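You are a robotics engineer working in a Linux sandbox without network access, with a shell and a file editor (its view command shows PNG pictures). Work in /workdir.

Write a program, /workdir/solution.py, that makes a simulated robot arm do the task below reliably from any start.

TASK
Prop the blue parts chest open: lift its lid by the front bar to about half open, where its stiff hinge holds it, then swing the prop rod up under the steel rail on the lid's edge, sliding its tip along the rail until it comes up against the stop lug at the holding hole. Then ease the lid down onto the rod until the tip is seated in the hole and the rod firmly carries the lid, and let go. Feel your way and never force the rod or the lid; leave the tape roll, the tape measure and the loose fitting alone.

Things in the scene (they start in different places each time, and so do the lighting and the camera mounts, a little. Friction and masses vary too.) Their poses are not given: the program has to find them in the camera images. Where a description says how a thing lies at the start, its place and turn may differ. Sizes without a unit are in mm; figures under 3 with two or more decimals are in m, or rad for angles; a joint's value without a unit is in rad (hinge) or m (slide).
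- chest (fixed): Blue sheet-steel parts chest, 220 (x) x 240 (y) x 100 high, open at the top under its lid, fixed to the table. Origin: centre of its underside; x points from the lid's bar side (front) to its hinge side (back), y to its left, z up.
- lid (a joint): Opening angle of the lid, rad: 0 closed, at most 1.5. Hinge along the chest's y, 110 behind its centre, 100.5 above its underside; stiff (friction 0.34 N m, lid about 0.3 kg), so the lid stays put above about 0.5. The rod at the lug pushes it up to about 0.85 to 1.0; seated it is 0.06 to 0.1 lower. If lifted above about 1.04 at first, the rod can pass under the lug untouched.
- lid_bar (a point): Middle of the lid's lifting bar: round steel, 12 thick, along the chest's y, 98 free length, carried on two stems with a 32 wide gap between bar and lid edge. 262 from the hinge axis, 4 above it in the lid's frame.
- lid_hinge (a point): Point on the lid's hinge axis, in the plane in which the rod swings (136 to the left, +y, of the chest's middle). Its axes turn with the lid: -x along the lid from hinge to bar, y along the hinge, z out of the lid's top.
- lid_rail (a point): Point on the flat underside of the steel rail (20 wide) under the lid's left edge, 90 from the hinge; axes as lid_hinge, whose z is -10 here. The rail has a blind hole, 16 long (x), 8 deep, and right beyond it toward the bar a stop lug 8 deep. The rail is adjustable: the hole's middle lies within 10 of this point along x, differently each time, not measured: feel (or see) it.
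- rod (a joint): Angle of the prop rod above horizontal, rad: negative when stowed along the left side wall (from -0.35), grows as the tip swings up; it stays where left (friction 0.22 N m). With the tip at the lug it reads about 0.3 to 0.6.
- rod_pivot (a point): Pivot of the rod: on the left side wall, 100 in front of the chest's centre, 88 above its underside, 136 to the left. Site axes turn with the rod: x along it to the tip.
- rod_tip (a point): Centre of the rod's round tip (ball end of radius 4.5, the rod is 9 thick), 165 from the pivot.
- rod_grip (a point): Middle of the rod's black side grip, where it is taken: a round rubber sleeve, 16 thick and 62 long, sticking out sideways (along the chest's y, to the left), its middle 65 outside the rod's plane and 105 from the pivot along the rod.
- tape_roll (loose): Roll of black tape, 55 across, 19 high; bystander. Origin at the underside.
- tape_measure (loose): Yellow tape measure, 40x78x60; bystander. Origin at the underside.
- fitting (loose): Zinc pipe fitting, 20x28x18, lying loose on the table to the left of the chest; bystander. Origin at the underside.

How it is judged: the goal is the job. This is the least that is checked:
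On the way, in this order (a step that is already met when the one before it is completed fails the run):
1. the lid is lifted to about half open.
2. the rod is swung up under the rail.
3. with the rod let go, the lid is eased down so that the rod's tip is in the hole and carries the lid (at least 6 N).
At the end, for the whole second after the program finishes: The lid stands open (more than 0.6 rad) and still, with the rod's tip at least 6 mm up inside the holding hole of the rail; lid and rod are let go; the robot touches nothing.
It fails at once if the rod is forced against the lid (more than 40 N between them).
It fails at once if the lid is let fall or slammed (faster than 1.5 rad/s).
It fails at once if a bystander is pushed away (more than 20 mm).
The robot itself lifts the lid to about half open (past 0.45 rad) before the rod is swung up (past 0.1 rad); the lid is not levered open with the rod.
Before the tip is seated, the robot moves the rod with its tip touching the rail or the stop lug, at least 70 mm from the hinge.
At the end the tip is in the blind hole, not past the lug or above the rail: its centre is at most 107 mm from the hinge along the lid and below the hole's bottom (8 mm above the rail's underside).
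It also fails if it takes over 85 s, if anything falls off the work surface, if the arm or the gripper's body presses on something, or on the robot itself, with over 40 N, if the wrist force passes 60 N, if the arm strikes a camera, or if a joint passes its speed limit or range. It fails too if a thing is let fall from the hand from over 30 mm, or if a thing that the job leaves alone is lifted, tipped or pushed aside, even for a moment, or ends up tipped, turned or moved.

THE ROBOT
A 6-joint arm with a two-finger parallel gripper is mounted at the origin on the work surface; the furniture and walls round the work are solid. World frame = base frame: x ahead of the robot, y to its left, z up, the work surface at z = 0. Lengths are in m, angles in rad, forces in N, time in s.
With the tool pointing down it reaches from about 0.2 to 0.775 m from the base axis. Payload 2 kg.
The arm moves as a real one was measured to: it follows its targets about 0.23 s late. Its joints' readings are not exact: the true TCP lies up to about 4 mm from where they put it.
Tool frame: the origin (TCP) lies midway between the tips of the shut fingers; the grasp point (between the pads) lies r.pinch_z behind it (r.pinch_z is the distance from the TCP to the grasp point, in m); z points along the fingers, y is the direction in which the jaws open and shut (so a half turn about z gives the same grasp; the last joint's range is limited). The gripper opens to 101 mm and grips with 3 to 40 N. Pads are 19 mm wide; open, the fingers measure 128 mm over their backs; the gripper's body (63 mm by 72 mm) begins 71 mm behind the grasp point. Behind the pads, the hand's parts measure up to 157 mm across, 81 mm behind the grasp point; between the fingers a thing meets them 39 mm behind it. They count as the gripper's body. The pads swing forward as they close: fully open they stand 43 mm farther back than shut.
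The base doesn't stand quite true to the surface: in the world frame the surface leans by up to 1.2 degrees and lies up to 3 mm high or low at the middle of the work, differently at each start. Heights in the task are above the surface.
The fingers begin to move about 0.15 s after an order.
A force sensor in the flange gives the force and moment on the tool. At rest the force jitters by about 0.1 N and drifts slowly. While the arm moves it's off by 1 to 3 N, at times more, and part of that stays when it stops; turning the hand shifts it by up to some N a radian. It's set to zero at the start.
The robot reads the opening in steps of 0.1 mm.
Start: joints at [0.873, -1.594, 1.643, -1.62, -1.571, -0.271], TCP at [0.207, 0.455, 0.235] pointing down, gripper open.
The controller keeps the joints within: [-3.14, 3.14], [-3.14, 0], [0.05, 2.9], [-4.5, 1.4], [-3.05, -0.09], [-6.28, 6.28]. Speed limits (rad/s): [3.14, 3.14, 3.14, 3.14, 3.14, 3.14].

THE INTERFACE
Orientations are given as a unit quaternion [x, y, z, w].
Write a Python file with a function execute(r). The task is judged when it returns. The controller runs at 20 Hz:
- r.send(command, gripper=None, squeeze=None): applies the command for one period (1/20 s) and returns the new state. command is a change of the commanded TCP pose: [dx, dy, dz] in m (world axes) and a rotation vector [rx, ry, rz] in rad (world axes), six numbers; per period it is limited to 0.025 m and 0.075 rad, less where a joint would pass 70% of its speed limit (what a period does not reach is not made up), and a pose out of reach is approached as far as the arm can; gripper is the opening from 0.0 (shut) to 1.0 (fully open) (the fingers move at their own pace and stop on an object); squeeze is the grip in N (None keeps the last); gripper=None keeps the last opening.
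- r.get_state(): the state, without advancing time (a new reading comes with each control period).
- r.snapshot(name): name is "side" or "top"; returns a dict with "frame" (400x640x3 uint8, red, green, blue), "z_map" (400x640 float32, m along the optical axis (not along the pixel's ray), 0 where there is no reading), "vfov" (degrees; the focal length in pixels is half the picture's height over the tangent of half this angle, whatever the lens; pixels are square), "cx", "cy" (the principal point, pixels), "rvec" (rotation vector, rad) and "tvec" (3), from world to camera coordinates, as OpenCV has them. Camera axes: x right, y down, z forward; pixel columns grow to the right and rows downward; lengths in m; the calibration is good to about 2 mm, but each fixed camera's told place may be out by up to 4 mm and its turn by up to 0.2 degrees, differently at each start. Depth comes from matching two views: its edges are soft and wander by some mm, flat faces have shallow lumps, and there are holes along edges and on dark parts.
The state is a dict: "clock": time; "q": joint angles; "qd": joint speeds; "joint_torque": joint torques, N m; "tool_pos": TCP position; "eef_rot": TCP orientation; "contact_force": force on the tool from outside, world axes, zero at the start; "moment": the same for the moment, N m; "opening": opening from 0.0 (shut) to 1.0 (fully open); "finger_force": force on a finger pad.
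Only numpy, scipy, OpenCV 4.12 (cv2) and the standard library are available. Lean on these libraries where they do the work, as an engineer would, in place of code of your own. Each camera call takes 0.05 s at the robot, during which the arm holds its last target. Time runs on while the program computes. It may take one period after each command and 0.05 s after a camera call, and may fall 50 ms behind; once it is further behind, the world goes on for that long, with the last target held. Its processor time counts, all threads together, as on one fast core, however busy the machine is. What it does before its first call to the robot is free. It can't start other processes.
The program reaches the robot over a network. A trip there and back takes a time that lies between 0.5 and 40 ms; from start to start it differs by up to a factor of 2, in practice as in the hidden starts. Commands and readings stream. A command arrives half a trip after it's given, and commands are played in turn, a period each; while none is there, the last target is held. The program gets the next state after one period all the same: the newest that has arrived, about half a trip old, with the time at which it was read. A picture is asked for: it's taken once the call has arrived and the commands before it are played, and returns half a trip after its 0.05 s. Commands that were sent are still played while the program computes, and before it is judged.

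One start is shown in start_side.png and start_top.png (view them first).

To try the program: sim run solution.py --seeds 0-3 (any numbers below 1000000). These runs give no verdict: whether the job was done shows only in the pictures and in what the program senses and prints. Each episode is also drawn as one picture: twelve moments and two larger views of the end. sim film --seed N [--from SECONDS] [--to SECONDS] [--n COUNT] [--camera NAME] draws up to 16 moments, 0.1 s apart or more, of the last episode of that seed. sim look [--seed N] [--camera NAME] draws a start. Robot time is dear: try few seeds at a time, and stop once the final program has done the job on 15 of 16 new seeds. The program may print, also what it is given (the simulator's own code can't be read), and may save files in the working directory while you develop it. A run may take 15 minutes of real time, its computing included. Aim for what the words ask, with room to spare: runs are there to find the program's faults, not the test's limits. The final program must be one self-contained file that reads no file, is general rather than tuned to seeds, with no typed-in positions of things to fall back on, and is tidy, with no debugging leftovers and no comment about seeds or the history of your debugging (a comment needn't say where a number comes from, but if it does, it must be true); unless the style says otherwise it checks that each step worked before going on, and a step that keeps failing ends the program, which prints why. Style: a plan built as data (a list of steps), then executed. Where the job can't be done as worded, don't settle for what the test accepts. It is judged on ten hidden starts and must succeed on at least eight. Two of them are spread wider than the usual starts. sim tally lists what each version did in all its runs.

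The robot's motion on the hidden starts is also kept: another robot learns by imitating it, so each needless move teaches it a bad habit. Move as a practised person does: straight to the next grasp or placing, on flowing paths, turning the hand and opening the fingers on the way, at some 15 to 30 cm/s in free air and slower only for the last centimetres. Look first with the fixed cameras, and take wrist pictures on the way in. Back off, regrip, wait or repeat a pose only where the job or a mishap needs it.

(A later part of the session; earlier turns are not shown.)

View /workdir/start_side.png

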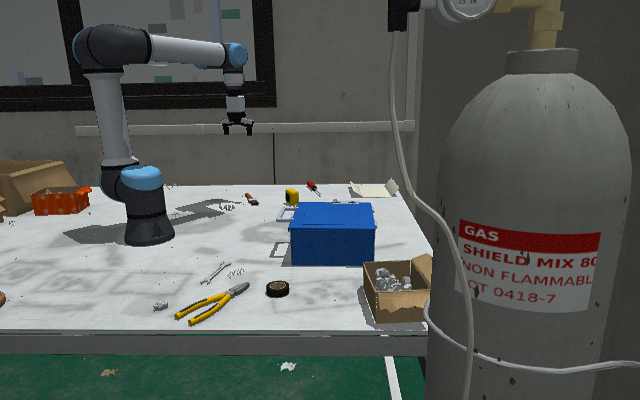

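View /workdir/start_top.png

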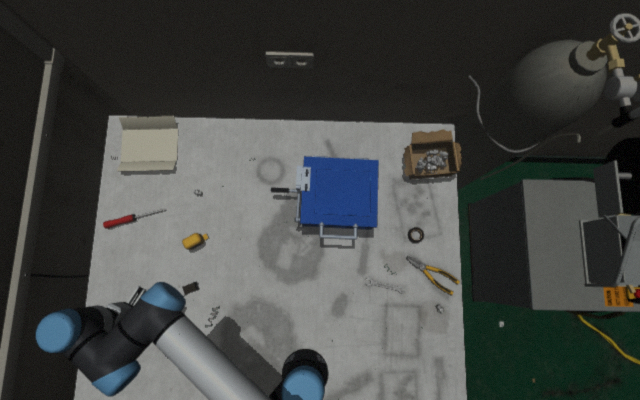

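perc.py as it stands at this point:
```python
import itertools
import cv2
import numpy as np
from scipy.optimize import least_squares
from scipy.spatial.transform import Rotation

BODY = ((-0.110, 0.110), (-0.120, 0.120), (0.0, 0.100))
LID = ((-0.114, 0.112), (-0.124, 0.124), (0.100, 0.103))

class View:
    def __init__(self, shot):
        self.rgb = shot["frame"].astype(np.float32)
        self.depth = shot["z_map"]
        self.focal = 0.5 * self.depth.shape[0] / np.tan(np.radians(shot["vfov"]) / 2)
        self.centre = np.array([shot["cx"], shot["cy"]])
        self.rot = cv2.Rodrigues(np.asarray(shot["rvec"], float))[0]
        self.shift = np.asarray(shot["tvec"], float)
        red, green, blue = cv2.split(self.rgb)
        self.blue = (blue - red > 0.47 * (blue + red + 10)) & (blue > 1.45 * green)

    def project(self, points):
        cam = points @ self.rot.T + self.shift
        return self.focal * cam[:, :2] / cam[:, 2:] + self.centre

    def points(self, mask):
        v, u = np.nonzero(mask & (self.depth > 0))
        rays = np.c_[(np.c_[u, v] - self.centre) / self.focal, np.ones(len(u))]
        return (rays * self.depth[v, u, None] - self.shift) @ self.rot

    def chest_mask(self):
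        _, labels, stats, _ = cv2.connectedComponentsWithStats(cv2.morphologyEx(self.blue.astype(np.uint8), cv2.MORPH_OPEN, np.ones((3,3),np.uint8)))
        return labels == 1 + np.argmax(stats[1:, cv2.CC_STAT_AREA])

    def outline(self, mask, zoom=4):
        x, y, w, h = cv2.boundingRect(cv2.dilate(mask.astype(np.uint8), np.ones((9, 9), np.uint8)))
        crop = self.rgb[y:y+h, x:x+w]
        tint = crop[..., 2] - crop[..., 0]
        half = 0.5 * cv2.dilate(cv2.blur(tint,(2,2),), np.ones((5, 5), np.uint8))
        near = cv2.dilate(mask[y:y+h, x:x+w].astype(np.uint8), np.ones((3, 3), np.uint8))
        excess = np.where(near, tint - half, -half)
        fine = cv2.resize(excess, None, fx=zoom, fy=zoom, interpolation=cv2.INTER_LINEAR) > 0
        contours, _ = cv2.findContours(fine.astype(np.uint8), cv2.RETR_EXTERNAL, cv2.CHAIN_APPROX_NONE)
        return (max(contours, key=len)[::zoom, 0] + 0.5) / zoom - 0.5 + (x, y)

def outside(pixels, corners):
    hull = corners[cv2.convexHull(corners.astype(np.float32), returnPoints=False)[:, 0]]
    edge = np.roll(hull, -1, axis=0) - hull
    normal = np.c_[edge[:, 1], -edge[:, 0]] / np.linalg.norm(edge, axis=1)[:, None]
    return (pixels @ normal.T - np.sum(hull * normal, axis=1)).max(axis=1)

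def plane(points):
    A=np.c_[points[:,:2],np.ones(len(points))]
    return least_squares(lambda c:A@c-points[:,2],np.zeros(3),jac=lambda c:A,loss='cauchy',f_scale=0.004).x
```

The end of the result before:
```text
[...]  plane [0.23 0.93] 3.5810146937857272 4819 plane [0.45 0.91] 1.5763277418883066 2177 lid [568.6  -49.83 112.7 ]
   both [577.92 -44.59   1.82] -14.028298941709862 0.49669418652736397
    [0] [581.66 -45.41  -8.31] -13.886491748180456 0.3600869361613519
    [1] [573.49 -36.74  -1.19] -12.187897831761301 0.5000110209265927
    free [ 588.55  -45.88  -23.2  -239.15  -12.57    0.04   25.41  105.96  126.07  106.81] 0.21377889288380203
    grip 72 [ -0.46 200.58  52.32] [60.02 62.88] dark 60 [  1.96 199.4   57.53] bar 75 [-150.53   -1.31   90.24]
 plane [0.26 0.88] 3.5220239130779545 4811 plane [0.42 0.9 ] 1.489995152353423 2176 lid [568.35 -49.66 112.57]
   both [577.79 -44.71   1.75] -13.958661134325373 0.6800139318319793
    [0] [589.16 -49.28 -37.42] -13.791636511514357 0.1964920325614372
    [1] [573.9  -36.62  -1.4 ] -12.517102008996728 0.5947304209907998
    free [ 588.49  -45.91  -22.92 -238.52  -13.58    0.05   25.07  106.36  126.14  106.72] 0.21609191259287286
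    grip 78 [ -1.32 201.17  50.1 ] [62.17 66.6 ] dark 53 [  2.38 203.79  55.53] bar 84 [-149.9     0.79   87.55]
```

```bash
cd /workdir; cat > t2.py <<'E'
from perc import *
import pickle,glob,time
np.set_printoptions(precision=2,suppress=True,linewidth=170)
S=[]
for f in sorted(glob.glob('data/p*.pkl')):
    d=pickle.load(open(f,'rb'))
    V=[View(d[n][0]) for n in('top','side')]
    M=[v.chest_mask() for v in V];O=[v.outline(m) for v,m in zip(V,M)]
    P=V[0].points(M[0]);c=np.median(P,0)
    g=np.zeros((400,640),bool);g[::3,::3]=1
    pl=[]
    for v in V:
        Q=v.points(g);Q=Q[(abs(Q[:,2])<0.025)&(np.linalg.norm(Q[:,:2]-[0.4,0],axis=1)<0.45)]
        pl.append(plane(Q))
    (_,_),(w,h),a=cv2.minAreaRect(P[:,:2].astype('f4'));yaw=np.radians((a+45)%90-45)
    S.append((V,O,pl,c,yaw))
def res1(s,i,x,lid,bias,ret=False):
    V,O,pl,c,yaw=s;p=pl[i]
    R=(Rotation.from_rotvec([p[1],-p[0],0])*Rotation.from_rotvec([0,0,x[3]])).as_matrix()
    C=[V[i].project(np.array(list(itertools.product(*b)))@R.T+x[:3]) for b in(BODY,lid)]
    if ret: return C
    return np.min([outside(O[i],k) for k in C],0)-bias
def res(x):
    lid=((x[0],x[1]),(-x[2],x[2]),(.1,x[3]));out=[]
    for j,s in enumerate(S):
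        for i in(0,1):
            y=x[6+8*j+4*i:][:4]
            out+= [res1(s,i,y,lid,x[4+i])]
        a=x[6+8*j:][:8]
        out+=[[(a[2]-s[2][0]@[a[0],a[1],1])*300,(a[5]-a[1])*100]]
    return np.concatenate(out)
x0=np.r_[-.114,.112,.124,.103,0,0,np.concatenate([[s[3][0]+.01,s[3][1],0,s[4]]*2 for s in S])]
t=least_squares(res,x0,loss='cauchy',f_scale=.4,x_scale='jac');x=t.x
print(x[:4]*1000,x[4:6],np.median(abs(t.fun)));print(x[6:].reshape(-1,4)*[1000,1000,1000,57.3])
lid=((x[0],x[1]),(-x[2],x[2]),(.1,x[3]));ims=[]
for j,s in enumerate(S):
    for i in(0,1):
        o=s[1][i];x0,y0=(o.mean(0)-[62,55]).astype(int)
        im=cv2.resize(s[0][i].rgb[y0:y0+110,x0:x0+124,::-1].astype('u1'),None,fx=7,fy=7,interpolation=cv2.INTER_NEAREST)
        T=lambda p:((p-[x0,y0]+.5)*7-.5).round().astype('i4')
        for C in res1(s,i,x[6+8*j+4*i:][:4],lid,0,True): cv2.polylines(im,[cv2.convexHull(T(C))],True,(0,255,0))
        for p in T(o): cv2.circle(im,tuple(map(int,p)),1,(0,0,255),-1)
        ims.append(im)
cv2.imwrite('pics/a.png',np.vstack([np.hstack(ims[:2]),np.hstack(ims[6:8])]))
E
python3 t2.py
```

View /workdir/pics/a.png

```text
[-115.2   111.41  126.79  111.06] [-1.16 -2.17] 0.1773494950408021
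[[ 578.74   -4.04    9.23  -16.71]
 [ 577.01  -48.62   14.19  -16.78]
 [ 604.24  -35.64   -1.55   18.09]
 [ 608.68  -86.04   10.74   17.96]
 [ 569.68 -189.02    4.08    4.56]
 [ 572.42 -220.74    4.79    4.14]
 [ 580.86  -45.31    1.95  -13.88]
 [ 577.24  -90.6    14.2   -13.34]]
```

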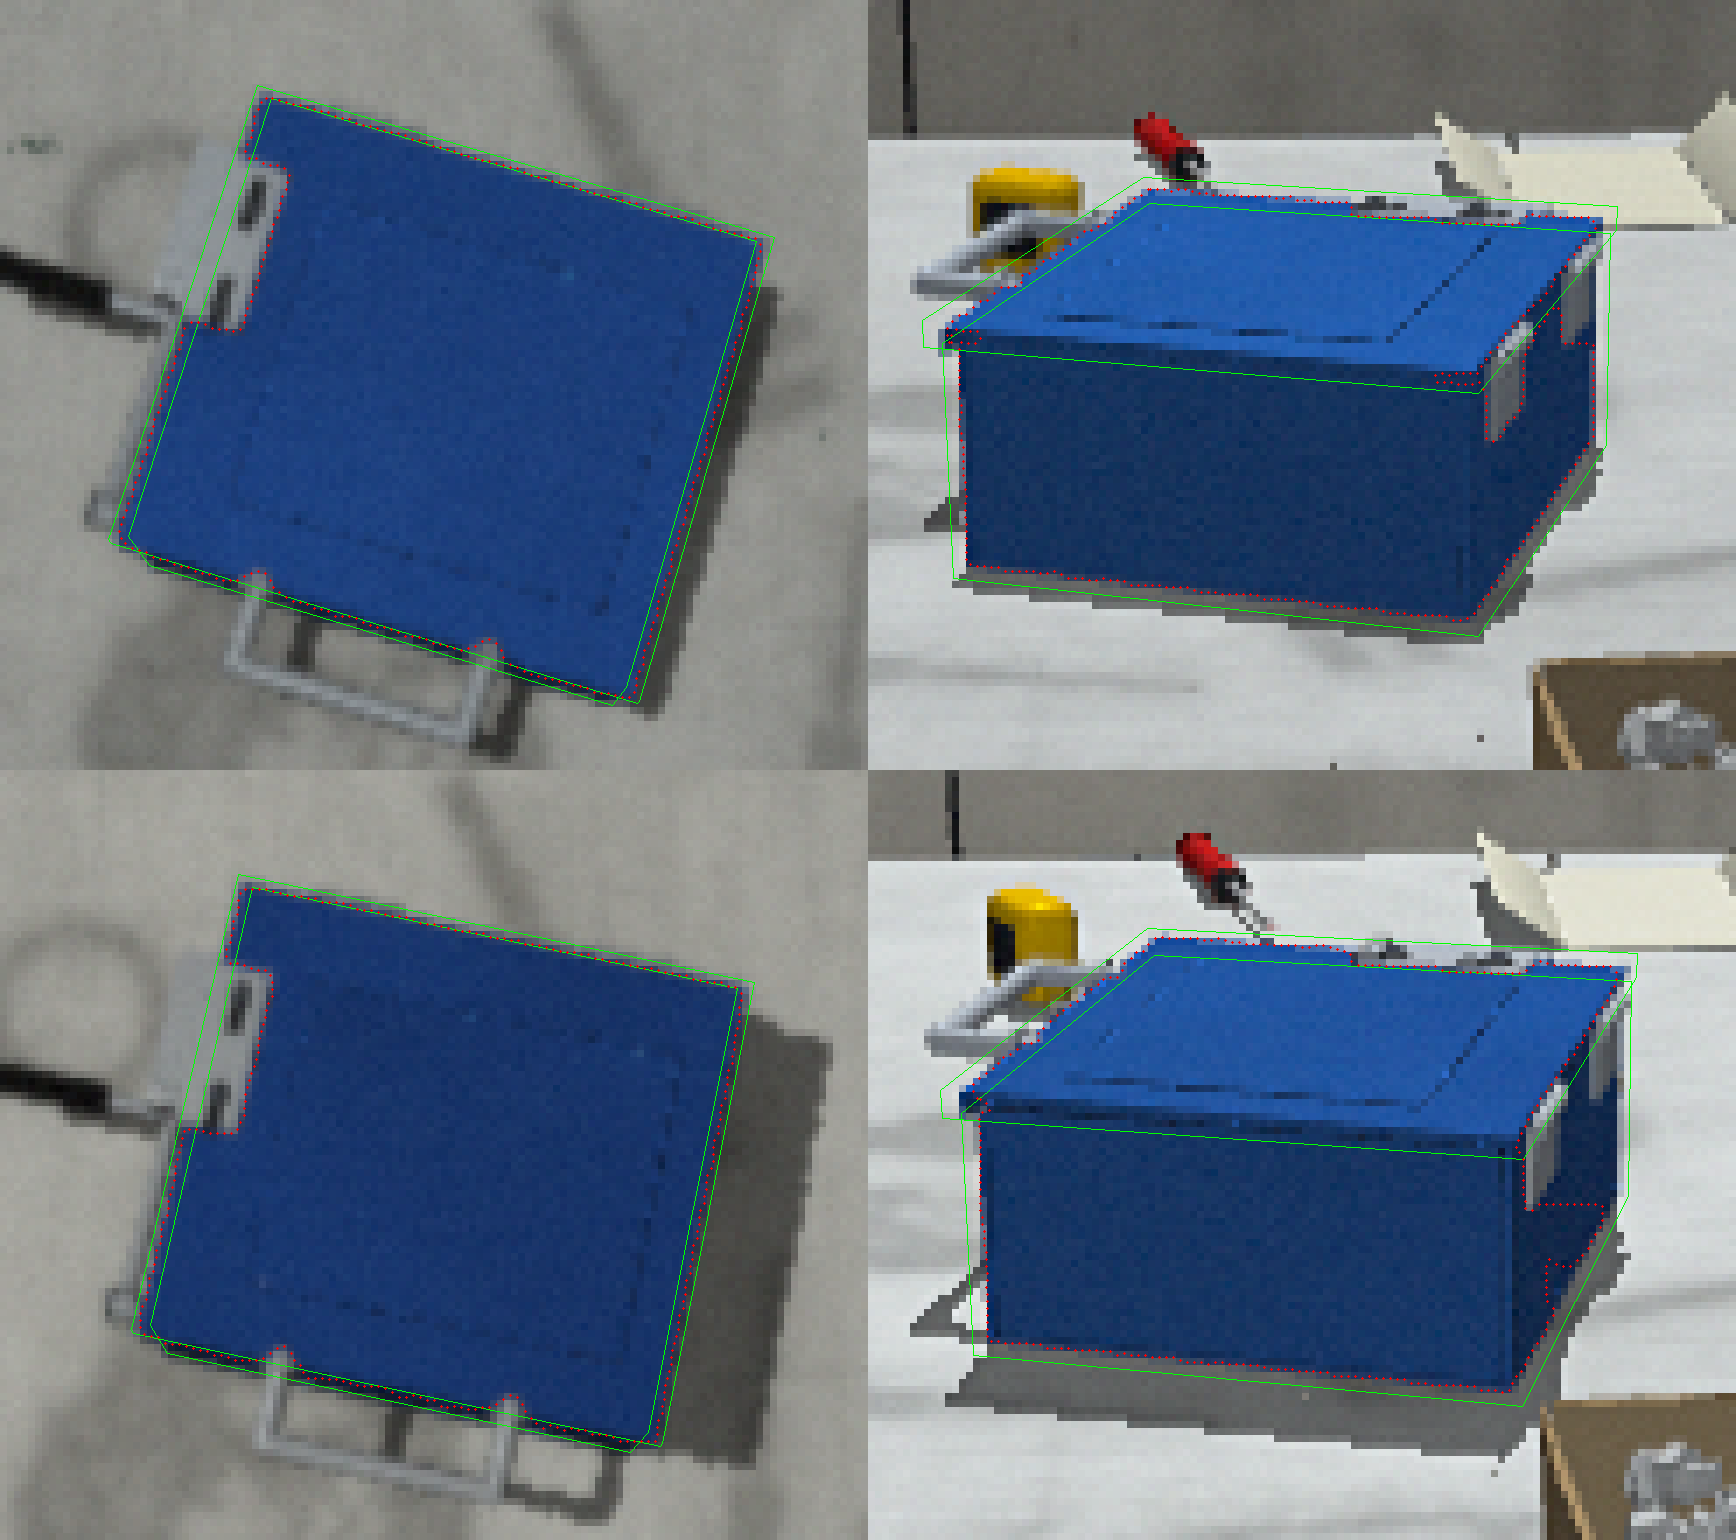

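```bash
cd /workdir; python3 - <<'E'
s=open('perc.py').read()
a=s.index("        crop = self.rgb[y:y+h");b=s.index("        contours, _")
s=s[:a]+'''        crop = cv2.resize(self.rgb[y:y+h, x:x+w], None, fx=zoom, fy=zoom, interpolation=cv2.INTER_LINEAR)
        fine = crop[..., 2] - crop[..., 0] > 0.3 * (crop[..., 2] + crop[..., 0] + 10)
'''+s[b:]
open('perc.py','w').write(s)
s=open('t2.py').read().replace("(a[5]-a[1])*100","(a[5]-a[1])*3000").replace("*300,","*3000,").replace("loss='cauchy',f_scale=.4,x_scale='jac'","loss='soft_l1',f_scale=.2,x_scale='jac'")
s=s.replace("x=t.x","t=least_squares(res,t.x,loss='cauchy',f_scale=.4,x_scale='jac');x=t.x")
open('t2.py','w').write(s)
E
python3 t2.py
```

View /workdir/pics/a.png

```text
[-115.68  112.19  126.43  107.66] [-0.96 -0.44] 0.16362136201382976
[[ 578.08   -4.03    6.97  -16.76]
 [ 575.84    2.54    0.19  -16.5 ]
 [ 602.66  -35.88   -1.42   18.09]
 [ 608.67  -35.9    -5.3    18.06]
 [ 569.76 -189.78   -0.43    4.48]
 [ 572.04 -181.46   -8.88    4.21]
 [ 579.19  -45.16    3.64  -13.9 ]
 [ 575.59  -45.15    1.13  -13.24]]
```

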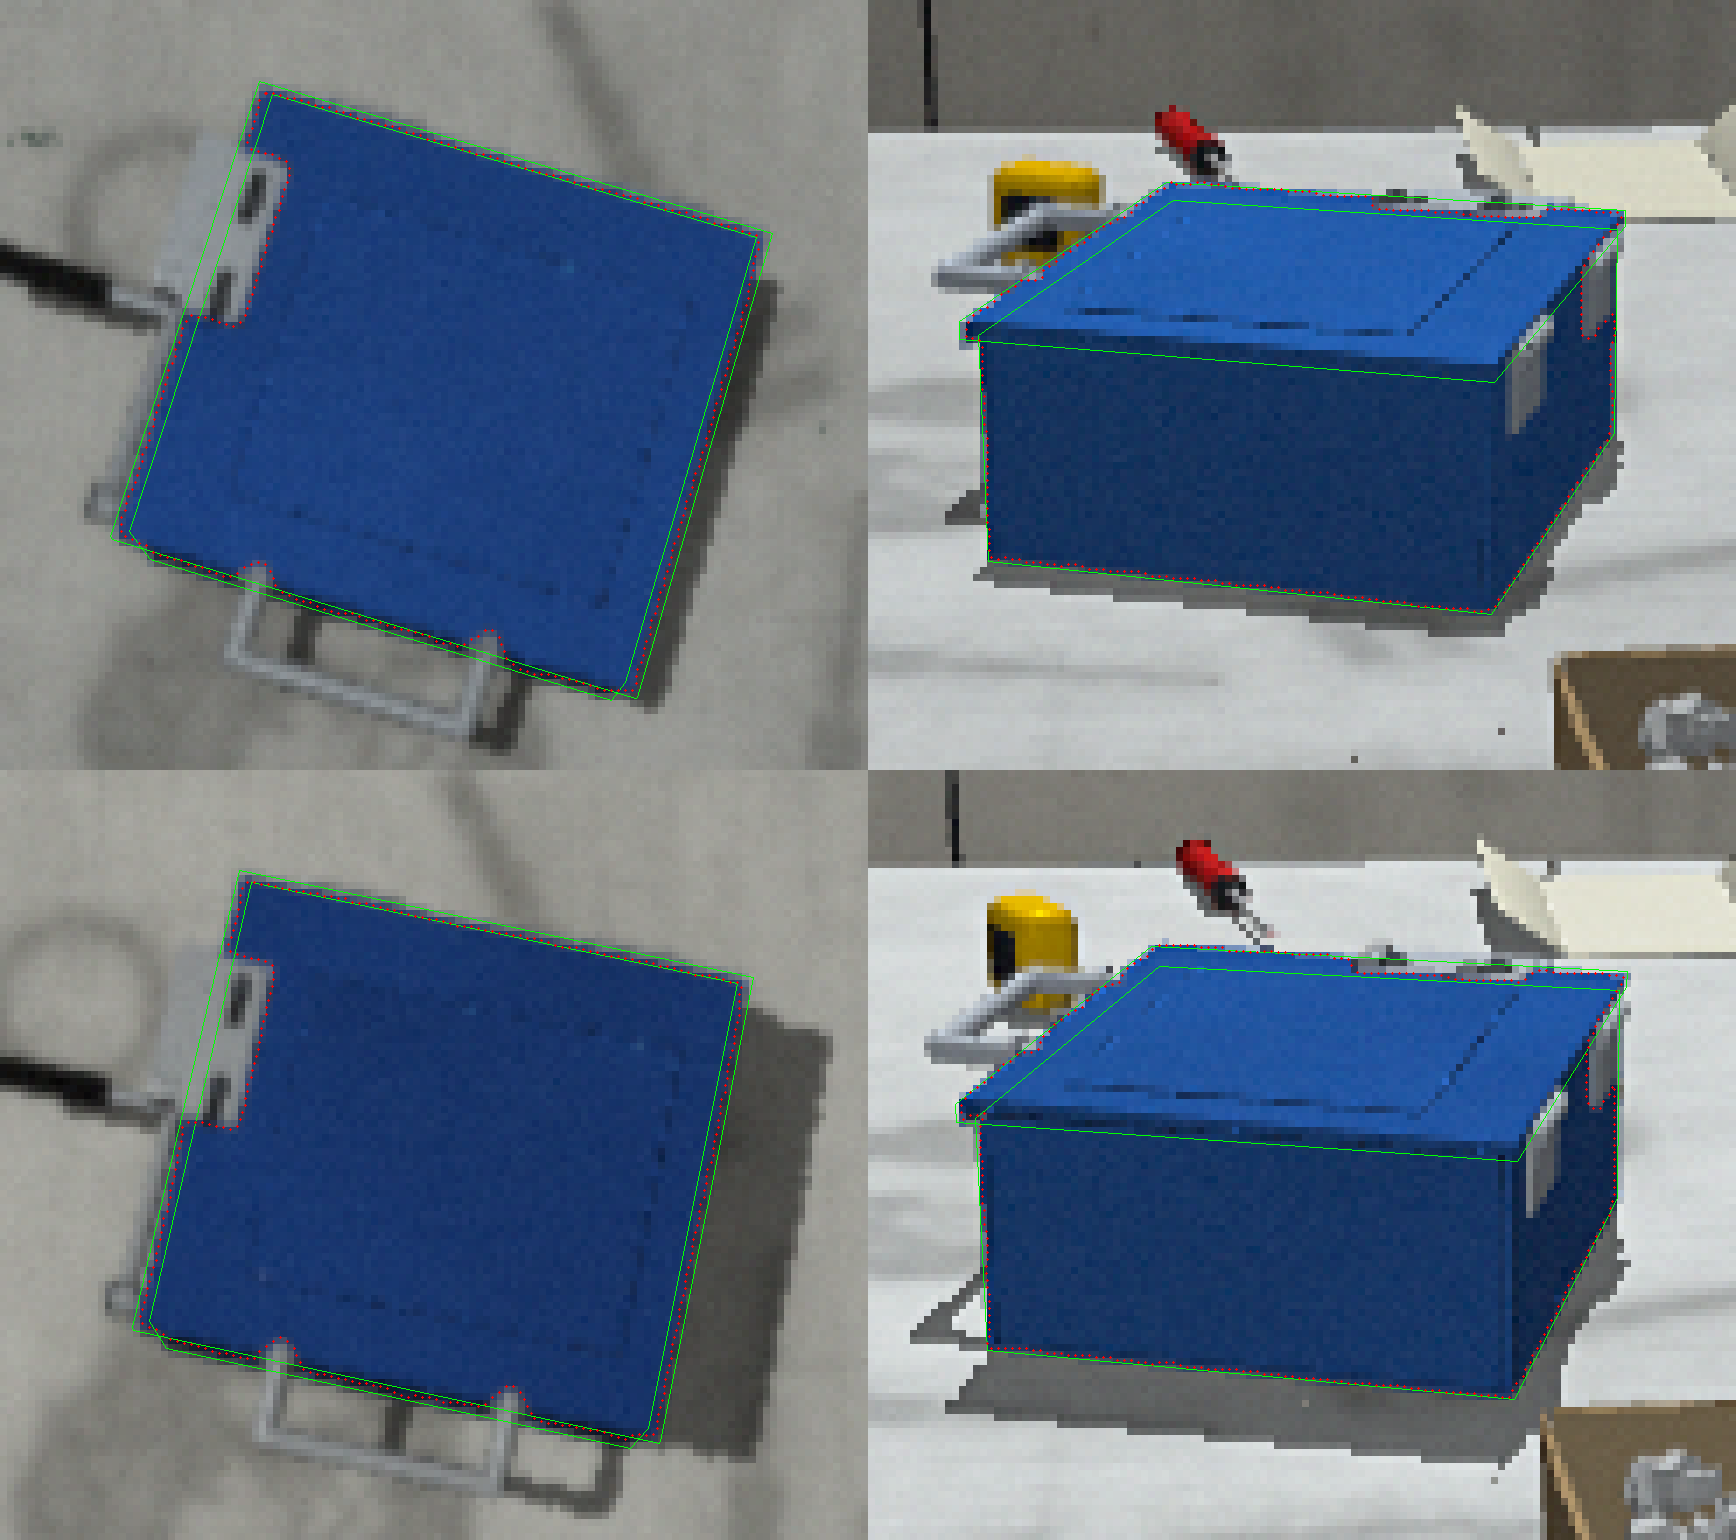

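```bash
cd /workdir; cat > solution.py <<'E'
"""Prop the parts chest open: lift the lid, swing the rod up to the lug, ease the lid onto it."""
import itertools
from dataclasses import dataclass

import cv2
import numpy as np
from scipy.interpolate import BPoly
from scipy.optimize import least_squares
from scipy.spatial.transform import Rotation

DT = 0.05
FULL_OPENING = 0.101

# The chest in its own frame (m, rad). Boxes are (x range, y range, z range).
BODY_BOX = ((-0.110, 0.110), (-0.120, 0.120), (0.0, 0.100))
LID_BOX = ((-0.114, 0.110), (-0.124, 0.124), (0.1005, 0.1065))
ROD_STOWED = -0.35
LID_HALF_OPEN = 0.80


class StepFailed(Exception):
    """A step did not have the effect it should have."""


@dataclass(frozen=True)
class Handle:
    """A round handle along the chest's y that swings about an axis parallel to it."""
    name: str
    axis: tuple       # point on the axis, level with the handle's middle
    arm: tuple        # from there to the handle's middle at angle zero
    sense: float      # +1 if a growing angle turns about +y, else -1
    thickness: float
    squeeze: float

    @property
    def radius(self):
        return np.linalg.norm(self.arm)

    def outward(self, angle):
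        return Rotation.from_rotvec([0, self.sense * angle, 0]).apply(self.arm) / self.radius

    def forward(self, angle):
        return self.outward(angle + np.pi / 2)

    def place(self, angle):
        return self.axis + self.radius * self.outward(angle)


BAR = Handle("lid bar", (0.110, 0.0, 0.1005), (-0.262, 0.0, 0.004), 1.0, 0.012, 12.0)
GRIP = Handle("rod grip", (-0.100, 0.203, 0.088), (0.105, 0.0, 0.0), -1.0, 0.016, 25.0)


# ---------------------------------------------------------------- seeing

@dataclass(frozen=True)
class Frame:
    origin: np.ndarray
    rot: Rotation

    def to_world(self, points):
        return self.origin + self.rot.apply(points)

    def to_local(self, points):
        return self.rot.inv().apply(points - self.origin)


class View:
    """One picture with its calibration."""

    def __init__(self, shot):
        self.rgb = shot["frame"].astype(np.float32)
        self.depth = shot["z_map"]
        self.focal = 0.5 * self.depth.shape[0] / np.tan(np.radians(shot["vfov"]) / 2)
        self.centre = np.array([shot["cx"], shot["cy"]])
        self.rot = Rotation.from_rotvec(shot["rvec"]).as_matrix()
        self.shift = np.asarray(shot["tvec"], float)
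        self.blue = (blueness(self.rgb) > 0.45) & (self.rgb[..., 2] > 1.45 * self.rgb[..., 1])

    def project(self, points):
        cam = points @ self.rot.T + self.shift
        return self.focal * cam[:, :2] / cam[:, 2:] + self.centre

    def points(self, mask=True, stride=1):
        """World points of the masked pixels that have a depth."""
        v, u = stride * np.array(np.nonzero((mask & (self.depth > 0))[::stride, ::stride]))
        rays = np.c_[(np.c_[u, v] - self.centre) / self.focal, np.ones(len(u))]
        return (rays * self.depth[v, u, None] - self.shift) @ self.rot

    def chest_mask(self):
        solid = cv2.morphologyEx(self.blue.astype(np.uint8), cv2.MORPH_OPEN, np.ones((3, 3)))
        count, labels, stats, _ = cv2.connectedComponentsWithStats(solid)
        areas = stats[1:, cv2.CC_STAT_AREA]
        if count < 2 or areas.max() < 1500:
            raise StepFailed("no blue chest in the picture")
        return labels == 1 + np.argmax(areas)

    def chest_outline(self, zoom=4):
        """Sub-pixel outline of the chest's blue paint."""
        x, y, w, h = cv2.boundingRect(cv2.dilate(self.chest_mask().astype(np.uint8), np.ones((9, 9))))
        fine = blueness(cv2.resize(self.rgb[y:y + h, x:x + w], None, fx=zoom, fy=zoom)) > 0.3
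        contours, _ = cv2.findContours(fine.astype(np.uint8), cv2.RETR_EXTERNAL, cv2.CHAIN_APPROX_NONE)
        return (max(contours, key=cv2.contourArea)[::zoom, 0] + 0.5) / zoom - 0.5 + (x, y)


def blueness(rgb):
    return (rgb[..., 2] - rgb[..., 0]) / (rgb[..., 2] + rgb[..., 0] + 10)


def fit_table(view, near):
    """Slopes along x and y and height of the work surface around the point `near`."""
    points = view.points(stride=4) - (near[0], near[1], 0)
    points = points[(np.abs(points[:, 2]) < 0.025) & (np.hypot(points[:, 0], points[:, 1]) < 0.55)]
    basis = np.c_[points[:, :2], np.ones(len(points))]
    return least_squares(lambda c: basis @ c - points[:, 2], np.zeros(3), jac=lambda c: basis,
                         loss="cauchy", f_scale=0.004).x


def chest_frame(pose, lean):
    return Frame(np.array(pose[:3]), lean * Rotation.from_rotvec([0, 0, pose[3]]))


def distance_outside(pixels, corners):
    """Signed distance of pixels from the convex hull of `corners`."""
    hull = corners[cv2.convexHull(corners.astype(np.float32), returnPoints=False)[:, 0]]
    edges = np.roll(hull, -1, axis=0) - hull
    normals = np.c_[edges[:, 1], -edges[:, 0]] / np.linalg.norm(edges, axis=1)[:, None]
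    return (pixels @ normals.T - np.sum(hull * normals, axis=1)).max(axis=1)


def fit_silhouette(view, pose, lean, free):
    """Refine the entries `free` of (x, y, z, yaw) so that the shut chest fills its outline."""
    outline = view.chest_outline()
    boxes = [np.array(list(itertools.product(*box))) for box in (BODY_BOX, LID_BOX)]
    pose = np.array(pose)

    def misfit(values):
        pose[free] = values[:-1]
        frame = chest_frame(pose, lean)
        gaps = [distance_outside(outline, view.project(frame.to_world(box))) for box in boxes]
        return np.min(gaps, axis=0) - values[-1]      # the last value takes up the edge's blur

    values = np.r_[pose[free], 0.0]
    for loss in ("soft_l1", "cauchy"):
        values = least_squares(misfit, values, loss=loss, f_scale=0.4, x_scale="jac", ftol=1e-4).x
    if np.median(np.abs(misfit(values))) > 1.0:
        raise StepFailed("the blue outline does not match a shut chest")
    return pose


def points_near(points, centre, half_size):
    return points[np.all(np.abs(points - centre) < half_size, axis=1)]


def locate_chest(top, side):
    """The chest's frame and the angle of its stowed rod."""
    paint = top.points(top.chest_mask())
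    lid = paint[paint[:, 2] > np.median(paint[:, 2]) - 0.015]
    centre, _, turn = cv2.minAreaRect(lid[:, :2].astype(np.float32))
    tables = np.array([fit_table(view, centre) for view in (top, side)])
    slope_x, slope_y = tables[:, :2].mean(axis=0)
    lean = Rotation.from_rotvec([slope_y, -slope_x, 0])
    cloud = points_near(top.points(), (*centre, 0.1), 0.3)

    def handle_points(pose):
        local = chest_frame(pose, lean).to_local(cloud)
        return (points_near(local, BAR.place(0.0), (0.020, 0.045, 0.035)),
                points_near(local, GRIP.place(ROD_STOWED) + (0, 0, 0.02), (0.025, 0.025, 0.045)))

    guesses = [(*centre, tables[0, 2], np.radians(turn + quarter)) for quarter in (0, 90, 180, 270)]
    guess = max(guesses, key=lambda pose: min(map(len, handle_points(pose))))
    from_top = fit_silhouette(top, guess, lean, [0, 1, 3])
    from_side = fit_silhouette(side, from_top, lean, [0, 2, 3])
    bar, grip = handle_points(from_top)
    if min(len(bar), len(grip)) < 12:
        raise StepFailed("the lid's bar or the rod's grip is not to be seen")
    print("top", from_top, "side", from_side, "lean", np.degrees([slope_x, slope_y]), "grip", len(grip), np.percentile(grip[:, 2], [50, 75, 90]), "bar", len(bar), np.median(bar, 0))
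    pose = (from_top + from_side) / 2
    pose[3] = 0.75 * from_top[3] + 0.25 * from_side[3]
    return chest_frame(pose, lean), ROD_STOWED


def lid_angle(view, chest):
    """Opening angle of the raised lid, from the blue points above the chest's rim."""
    points = chest.to_local(view.points(view.blue)) - BAR.axis
    reach = np.hypot(points[:, 0], points[:, 2])
    on_lid = (np.abs(points[:, 1]) < 0.135) & (reach > 0.10) & (reach < 0.23) & (points[:, 2] > 0.02)
    if on_lid.sum() < 30:
        return 0.0
    angles = np.arctan2(points[:, 2], -points[:, 0]) - 0.006 / reach
    return float(np.median(angles[on_lid]))


# ---------------------------------------------------------------- moving

def hand_rotation(tilt):
    """Hand in the chest's frame: jaws across the handles, fingers `tilt` back from straight down."""
    return Rotation.from_rotvec([0, -tilt, 0]) * Rotation.from_matrix([[0, 1, 0], [1, 0, 0], [0, 0, -1]])


def pointing(tilt):
    return hand_rotation(tilt).apply([0, 0, 1])


def profile(length, speed, accel, end_speed=0.0):
    """Distances covered period by period, speeding up from rest and slowing to `end_speed`."""
    along = np.linspace(0, length, 400)
    speeds = np.minimum(speed, np.sqrt(np.minimum(2 * accel * along, end_speed ** 2 + 2 * accel * (length - along))))
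    times = np.r_[0, np.cumsum(2 * np.diff(along) / (speeds[1:] + speeds[:-1]))]
    return np.interp(np.linspace(0, times[-1], int(np.ceil(times[-1] / DT)) + 1)[1:], times, along)


class Hand:
    """Commands the grasp point and reads the sensors, all in the chest's frame."""

    def __init__(self, robot, chest):
        self.robot, self.chest = robot, chest
        self.state = robot.get_state()
        self.rot = chest.rot.inv() * Rotation.from_quat(self.state["eef_rot"])
        self.target = self.position
        self.zero = np.zeros(3)

    @property
    def position(self):
        back = Rotation.from_quat(self.state["eef_rot"]).apply([0, 0, self.robot.pinch_z])
        return self.chest.to_local(self.state["tool_pos"] - back)

    @property
    def force(self):
        return self.chest.rot.inv().apply(self.state["contact_force"]) - self.zero

    @property
    def gap(self):
        return self.state["opening"] * FULL_OPENING

    def tare(self):
        self.zero = self.zero + self.force

    def step(self, target=None, rot=None, gap=None, squeeze=None):
        target = self.target if target is None else target
        rot = self.rot if rot is None else rot
        tip = [0, 0, self.robot.pinch_z]
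        shift = target + rot.apply(tip) - self.target - self.rot.apply(tip)
        turn = (rot * self.rot.inv()).as_rotvec()
        self.state = self.robot.send(self.chest.rot.apply([shift, turn]).ravel(),
                                     gripper=None if gap is None else gap / FULL_OPENING, squeeze=squeeze)
        self.target, self.rot = target, rot

    def travel(self, controls, rot, gap, speed=0.28, accel=0.6):
        """Follow the Bezier curve from here over `controls`, turning the hand on the way."""
        curve = BPoly(np.array([self.target, *controls])[:, None], [0, 1])
        knots = np.linspace(0, 1, 200)
        lengths = np.r_[0, np.cumsum(np.linalg.norm(np.diff(curve(knots), axis=0), axis=1))]
        start, turn = self.rot, (rot * self.rot.inv()).as_rotvec()
        for covered in profile(lengths[-1], speed, accel):
            share = np.clip((covered / lengths[-1] - 0.04) / 0.86, 0, 1)
            share = share * share * (3 - 2 * share)
            self.step(curve(np.interp(covered, lengths, knots)), Rotation.from_rotvec(share * turn) * start, gap)


def give(force, dead_band=2.0, gain=0.00025):
    """Shift for one period that yields to a force."""
    return np.sign(force) * max(abs(force) - dead_band, 0.0) * gain * DT


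def execute(r):
    mark = getattr(r, "mark", lambda *a: None)
    top, side = View(r.snapshot("top")), View(r.snapshot("side"))
    chest, rod = locate_chest(top, side)
    hand = Hand(r, chest)
    mark("chest", chest.origin, chest.rot.as_quat())
    up = np.array([0, 0, 1.0])

    def grasp(handle, tilt):
        mark("grasp")
        jaw = hand_rotation(tilt).apply([0, 1, 0])
        for i in range(4):
            hand.step()
        for i in range(25):
            if i == 3:
                hand.tare()
            hand.step(hand.target + jaw * give(hand.force @ jaw) * (i > 3), gap=0.0, squeeze=handle.squeeze)
        print(handle.name, hand.gap, hand.force, hand.position - hand.target)

    def turn(handle, a0, a1, tilt):
        out = handle.outward(a0)
        hand.step(hand.target + handle.place(a1) - handle.place(a0) + out * give(hand.force @ out)
                  + np.array([0, give(hand.force[1]), 0]), hand_rotation(tilt))
        return -hand.force @ handle.forward(a1)

    def release(gap):
        mark("release")
        for i in range(12):
            hand.step(gap=gap)

    goal = BAR.place(0.0)
    hand.travel([(hand.target + goal) / 2 + 0.06 * up, goal - 0.16 * pointing(0.3), goal - 0.07 * pointing(0.3), goal], hand_rotation(0.3), 0.031)
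    grasp(BAR, 0.3)
    mark("lift")
    a = 0.0
    for s in profile(LID_HALF_OPEN * BAR.radius, 0.12, 0.3):
        b = s / BAR.radius
        turn(BAR, a, b, 0.3 + 0.3 * b / LID_HALF_OPEN)
        a = b
    for i in range(5):
        turn(BAR, a, a, 0.6)
    release(0.040)
    print("lid", lid_angle(View(r.snapshot("top")), chest), lid_angle(View(r.snapshot("side")), chest))
    mark("travel")
    goal = GRIP.place(rod)
    out = hand.target - 0.10 * pointing(0.6)
    hand.travel([out, out + (0, 0.1, 0), goal - 0.33 * pointing(-0.25) + (-0.1, 0.05, 0), goal - 0.15 * pointing(-0.25), goal], hand_rotation(-0.25), 0.040)
    grasp(GRIP, -0.25)
    mark("swing")
    a = rod
    for s in profile((0.22 - rod) * GRIP.radius, 0.08, 0.3, 0.02):
        b = rod + s / GRIP.radius
        turn(GRIP, a, b, b + 0.1)
        a = b
    mark("feel")
    while a < 0.68:
        b = a + (0.02 if a < 0.36 else 0.008) * DT / GRIP.radius
        f = turn(GRIP, a, b, min(b + 0.1, 0.6))
        a = b
        if f > (18 if a > 0.42 else 28):
            break
    print("lug", a, f)
    mark("lug")
    for i in range(8):
        turn(GRIP, a, a, min(a + 0.1, 0.6))
    for i in range(30):
        if -hand.force @ GRIP.forward(a) < 6:
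            break
        b = a - 0.003 * DT / GRIP.radius
        turn(GRIP, a, b, min(b + 0.1, 0.6))
        a = b
    release(0.040)
    seen = lid_angle(View(r.snapshot("top")), chest), lid_angle(View(r.snapshot("side")), chest)
    print("lid", seen)
    mark("travel")
    a = 0.95
    goal = BAR.place(a)
    out = hand.target - 0.12 * pointing(0.6)
    hand.travel([out, goal - 0.12 * pointing(0.6) + (0, 0.25, 0), goal - 0.13 * pointing(0.6) + (0, 0.02, 0), goal - 0.07 * pointing(0.6), goal], hand_rotation(0.6), 0.045)
    grasp(BAR, 0.6)
    mark("seat")
    while a > 0.78:
        b = a - 0.008 * DT / BAR.radius
        f = turn(BAR, a, b, 0.6)
        a = b
        if f < -5:
            break
    print("seat", a, f)
    mark("seated")
    for i in range(10):
        hand.step()
    release(0.045)
    mark("leave")
    hand.travel([hand.target - 0.07 * pointing(0.6)], hand.rot, None)
    for i in range(5):
        hand.step()
    print("lid", lid_angle(View(r.snapshot("top")), chest), lid_angle(View(r.snapshot("side")), chest))
E
cat > wrap.py <<'E'

_execute = execute
class _Log:
    def __init__(s, r):
        s.r = r; s.pinch_z = r.pinch_z; s.log = []; s.marks = []; s.shots = []
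    def get_state(s): return s.r.get_state()
    def snapshot(s, n):
        x = s.r.snapshot(n); s.shots.append((n, len(s.log), x)); return x
    def send(s, c, gripper=None, squeeze=None):
        st = s.r.send(c, gripper=gripper, squeeze=squeeze); s.log.append((np.array(c), gripper, st)); return st
    def mark(s, *a): s.marks.append((len(s.log),) + a)
def execute(r):
    import pickle
    np.set_printoptions(precision=4, suppress=True, linewidth=200)
    L = _Log(r); s0 = r.get_state()
    try: _execute(L)
    finally:
        key = int(abs(L.shots[0][2]['tvec'][0]) * 1e6)
        print('key', key)
        pickle.dump((s0, L.log, L.marks, L.shots), open('data/r%d.pkl' % key, 'wb'))
E
cat > off.py <<'E'
import pickle,glob,time,numpy as np
np.set_printoptions(precision=4, suppress=True, linewidth=200)
from solution import *
for f in sorted(glob.glob('data/p*.pkl')):
    d=pickle.load(open(f,'rb'));t=time.process_time()
    print(locate_chest(View(d['top'][0]),View(d['side'][0]))[0].origin,time.process_time()-t)
E
OMP_NUM_THREADS=1 python3 off.py
```

```text
top [ 0.5789 -0.0049  0.0071  5.9905] side [ 0.576  -0.0049  0.0033  6.0007] lean [-0.0797  0.6418] grip 65 [0.0544 0.0624 0.0659] bar 76 [-0.1523 -0.0022  0.0896]
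[ 0.5774 -0.0049  0.0052] 0.18270197499999996
top [ 0.6039 -0.0361 -0.0014  0.3139] side [ 0.6088 -0.0361 -0.0041  0.3102] lean [-1.0308 -0.0723] grip 70 [0.0513 0.0603 0.0626] bar 60 [-0.1532 -0.0151  0.092 ]
[ 0.6063 -0.0361 -0.0027] 0.15030191999999987
top [ 0.5711 -0.1905 -0.0006  0.0781] side [ 0.5725 -0.1905 -0.0045  0.0754] lean [1.1586 0.1285] grip 72 [0.0513 0.0582 0.0618] bar 77 [-0.153   0.0001  0.0908]
[ 0.5718 -0.1905 -0.0026] 0.135898595
top [ 0.5803 -0.0464  0.0035  6.0416] side [ 0.5754 -0.0464  0.0023  6.057 ] lean [0.2755 0.9344] grip 68 [0.0509 0.0583 0.0612] bar 76 [-0.1537 -0.0017  0.0915]
[ 0.5778 -0.0464  0.0029] 0.13282844400000005
```

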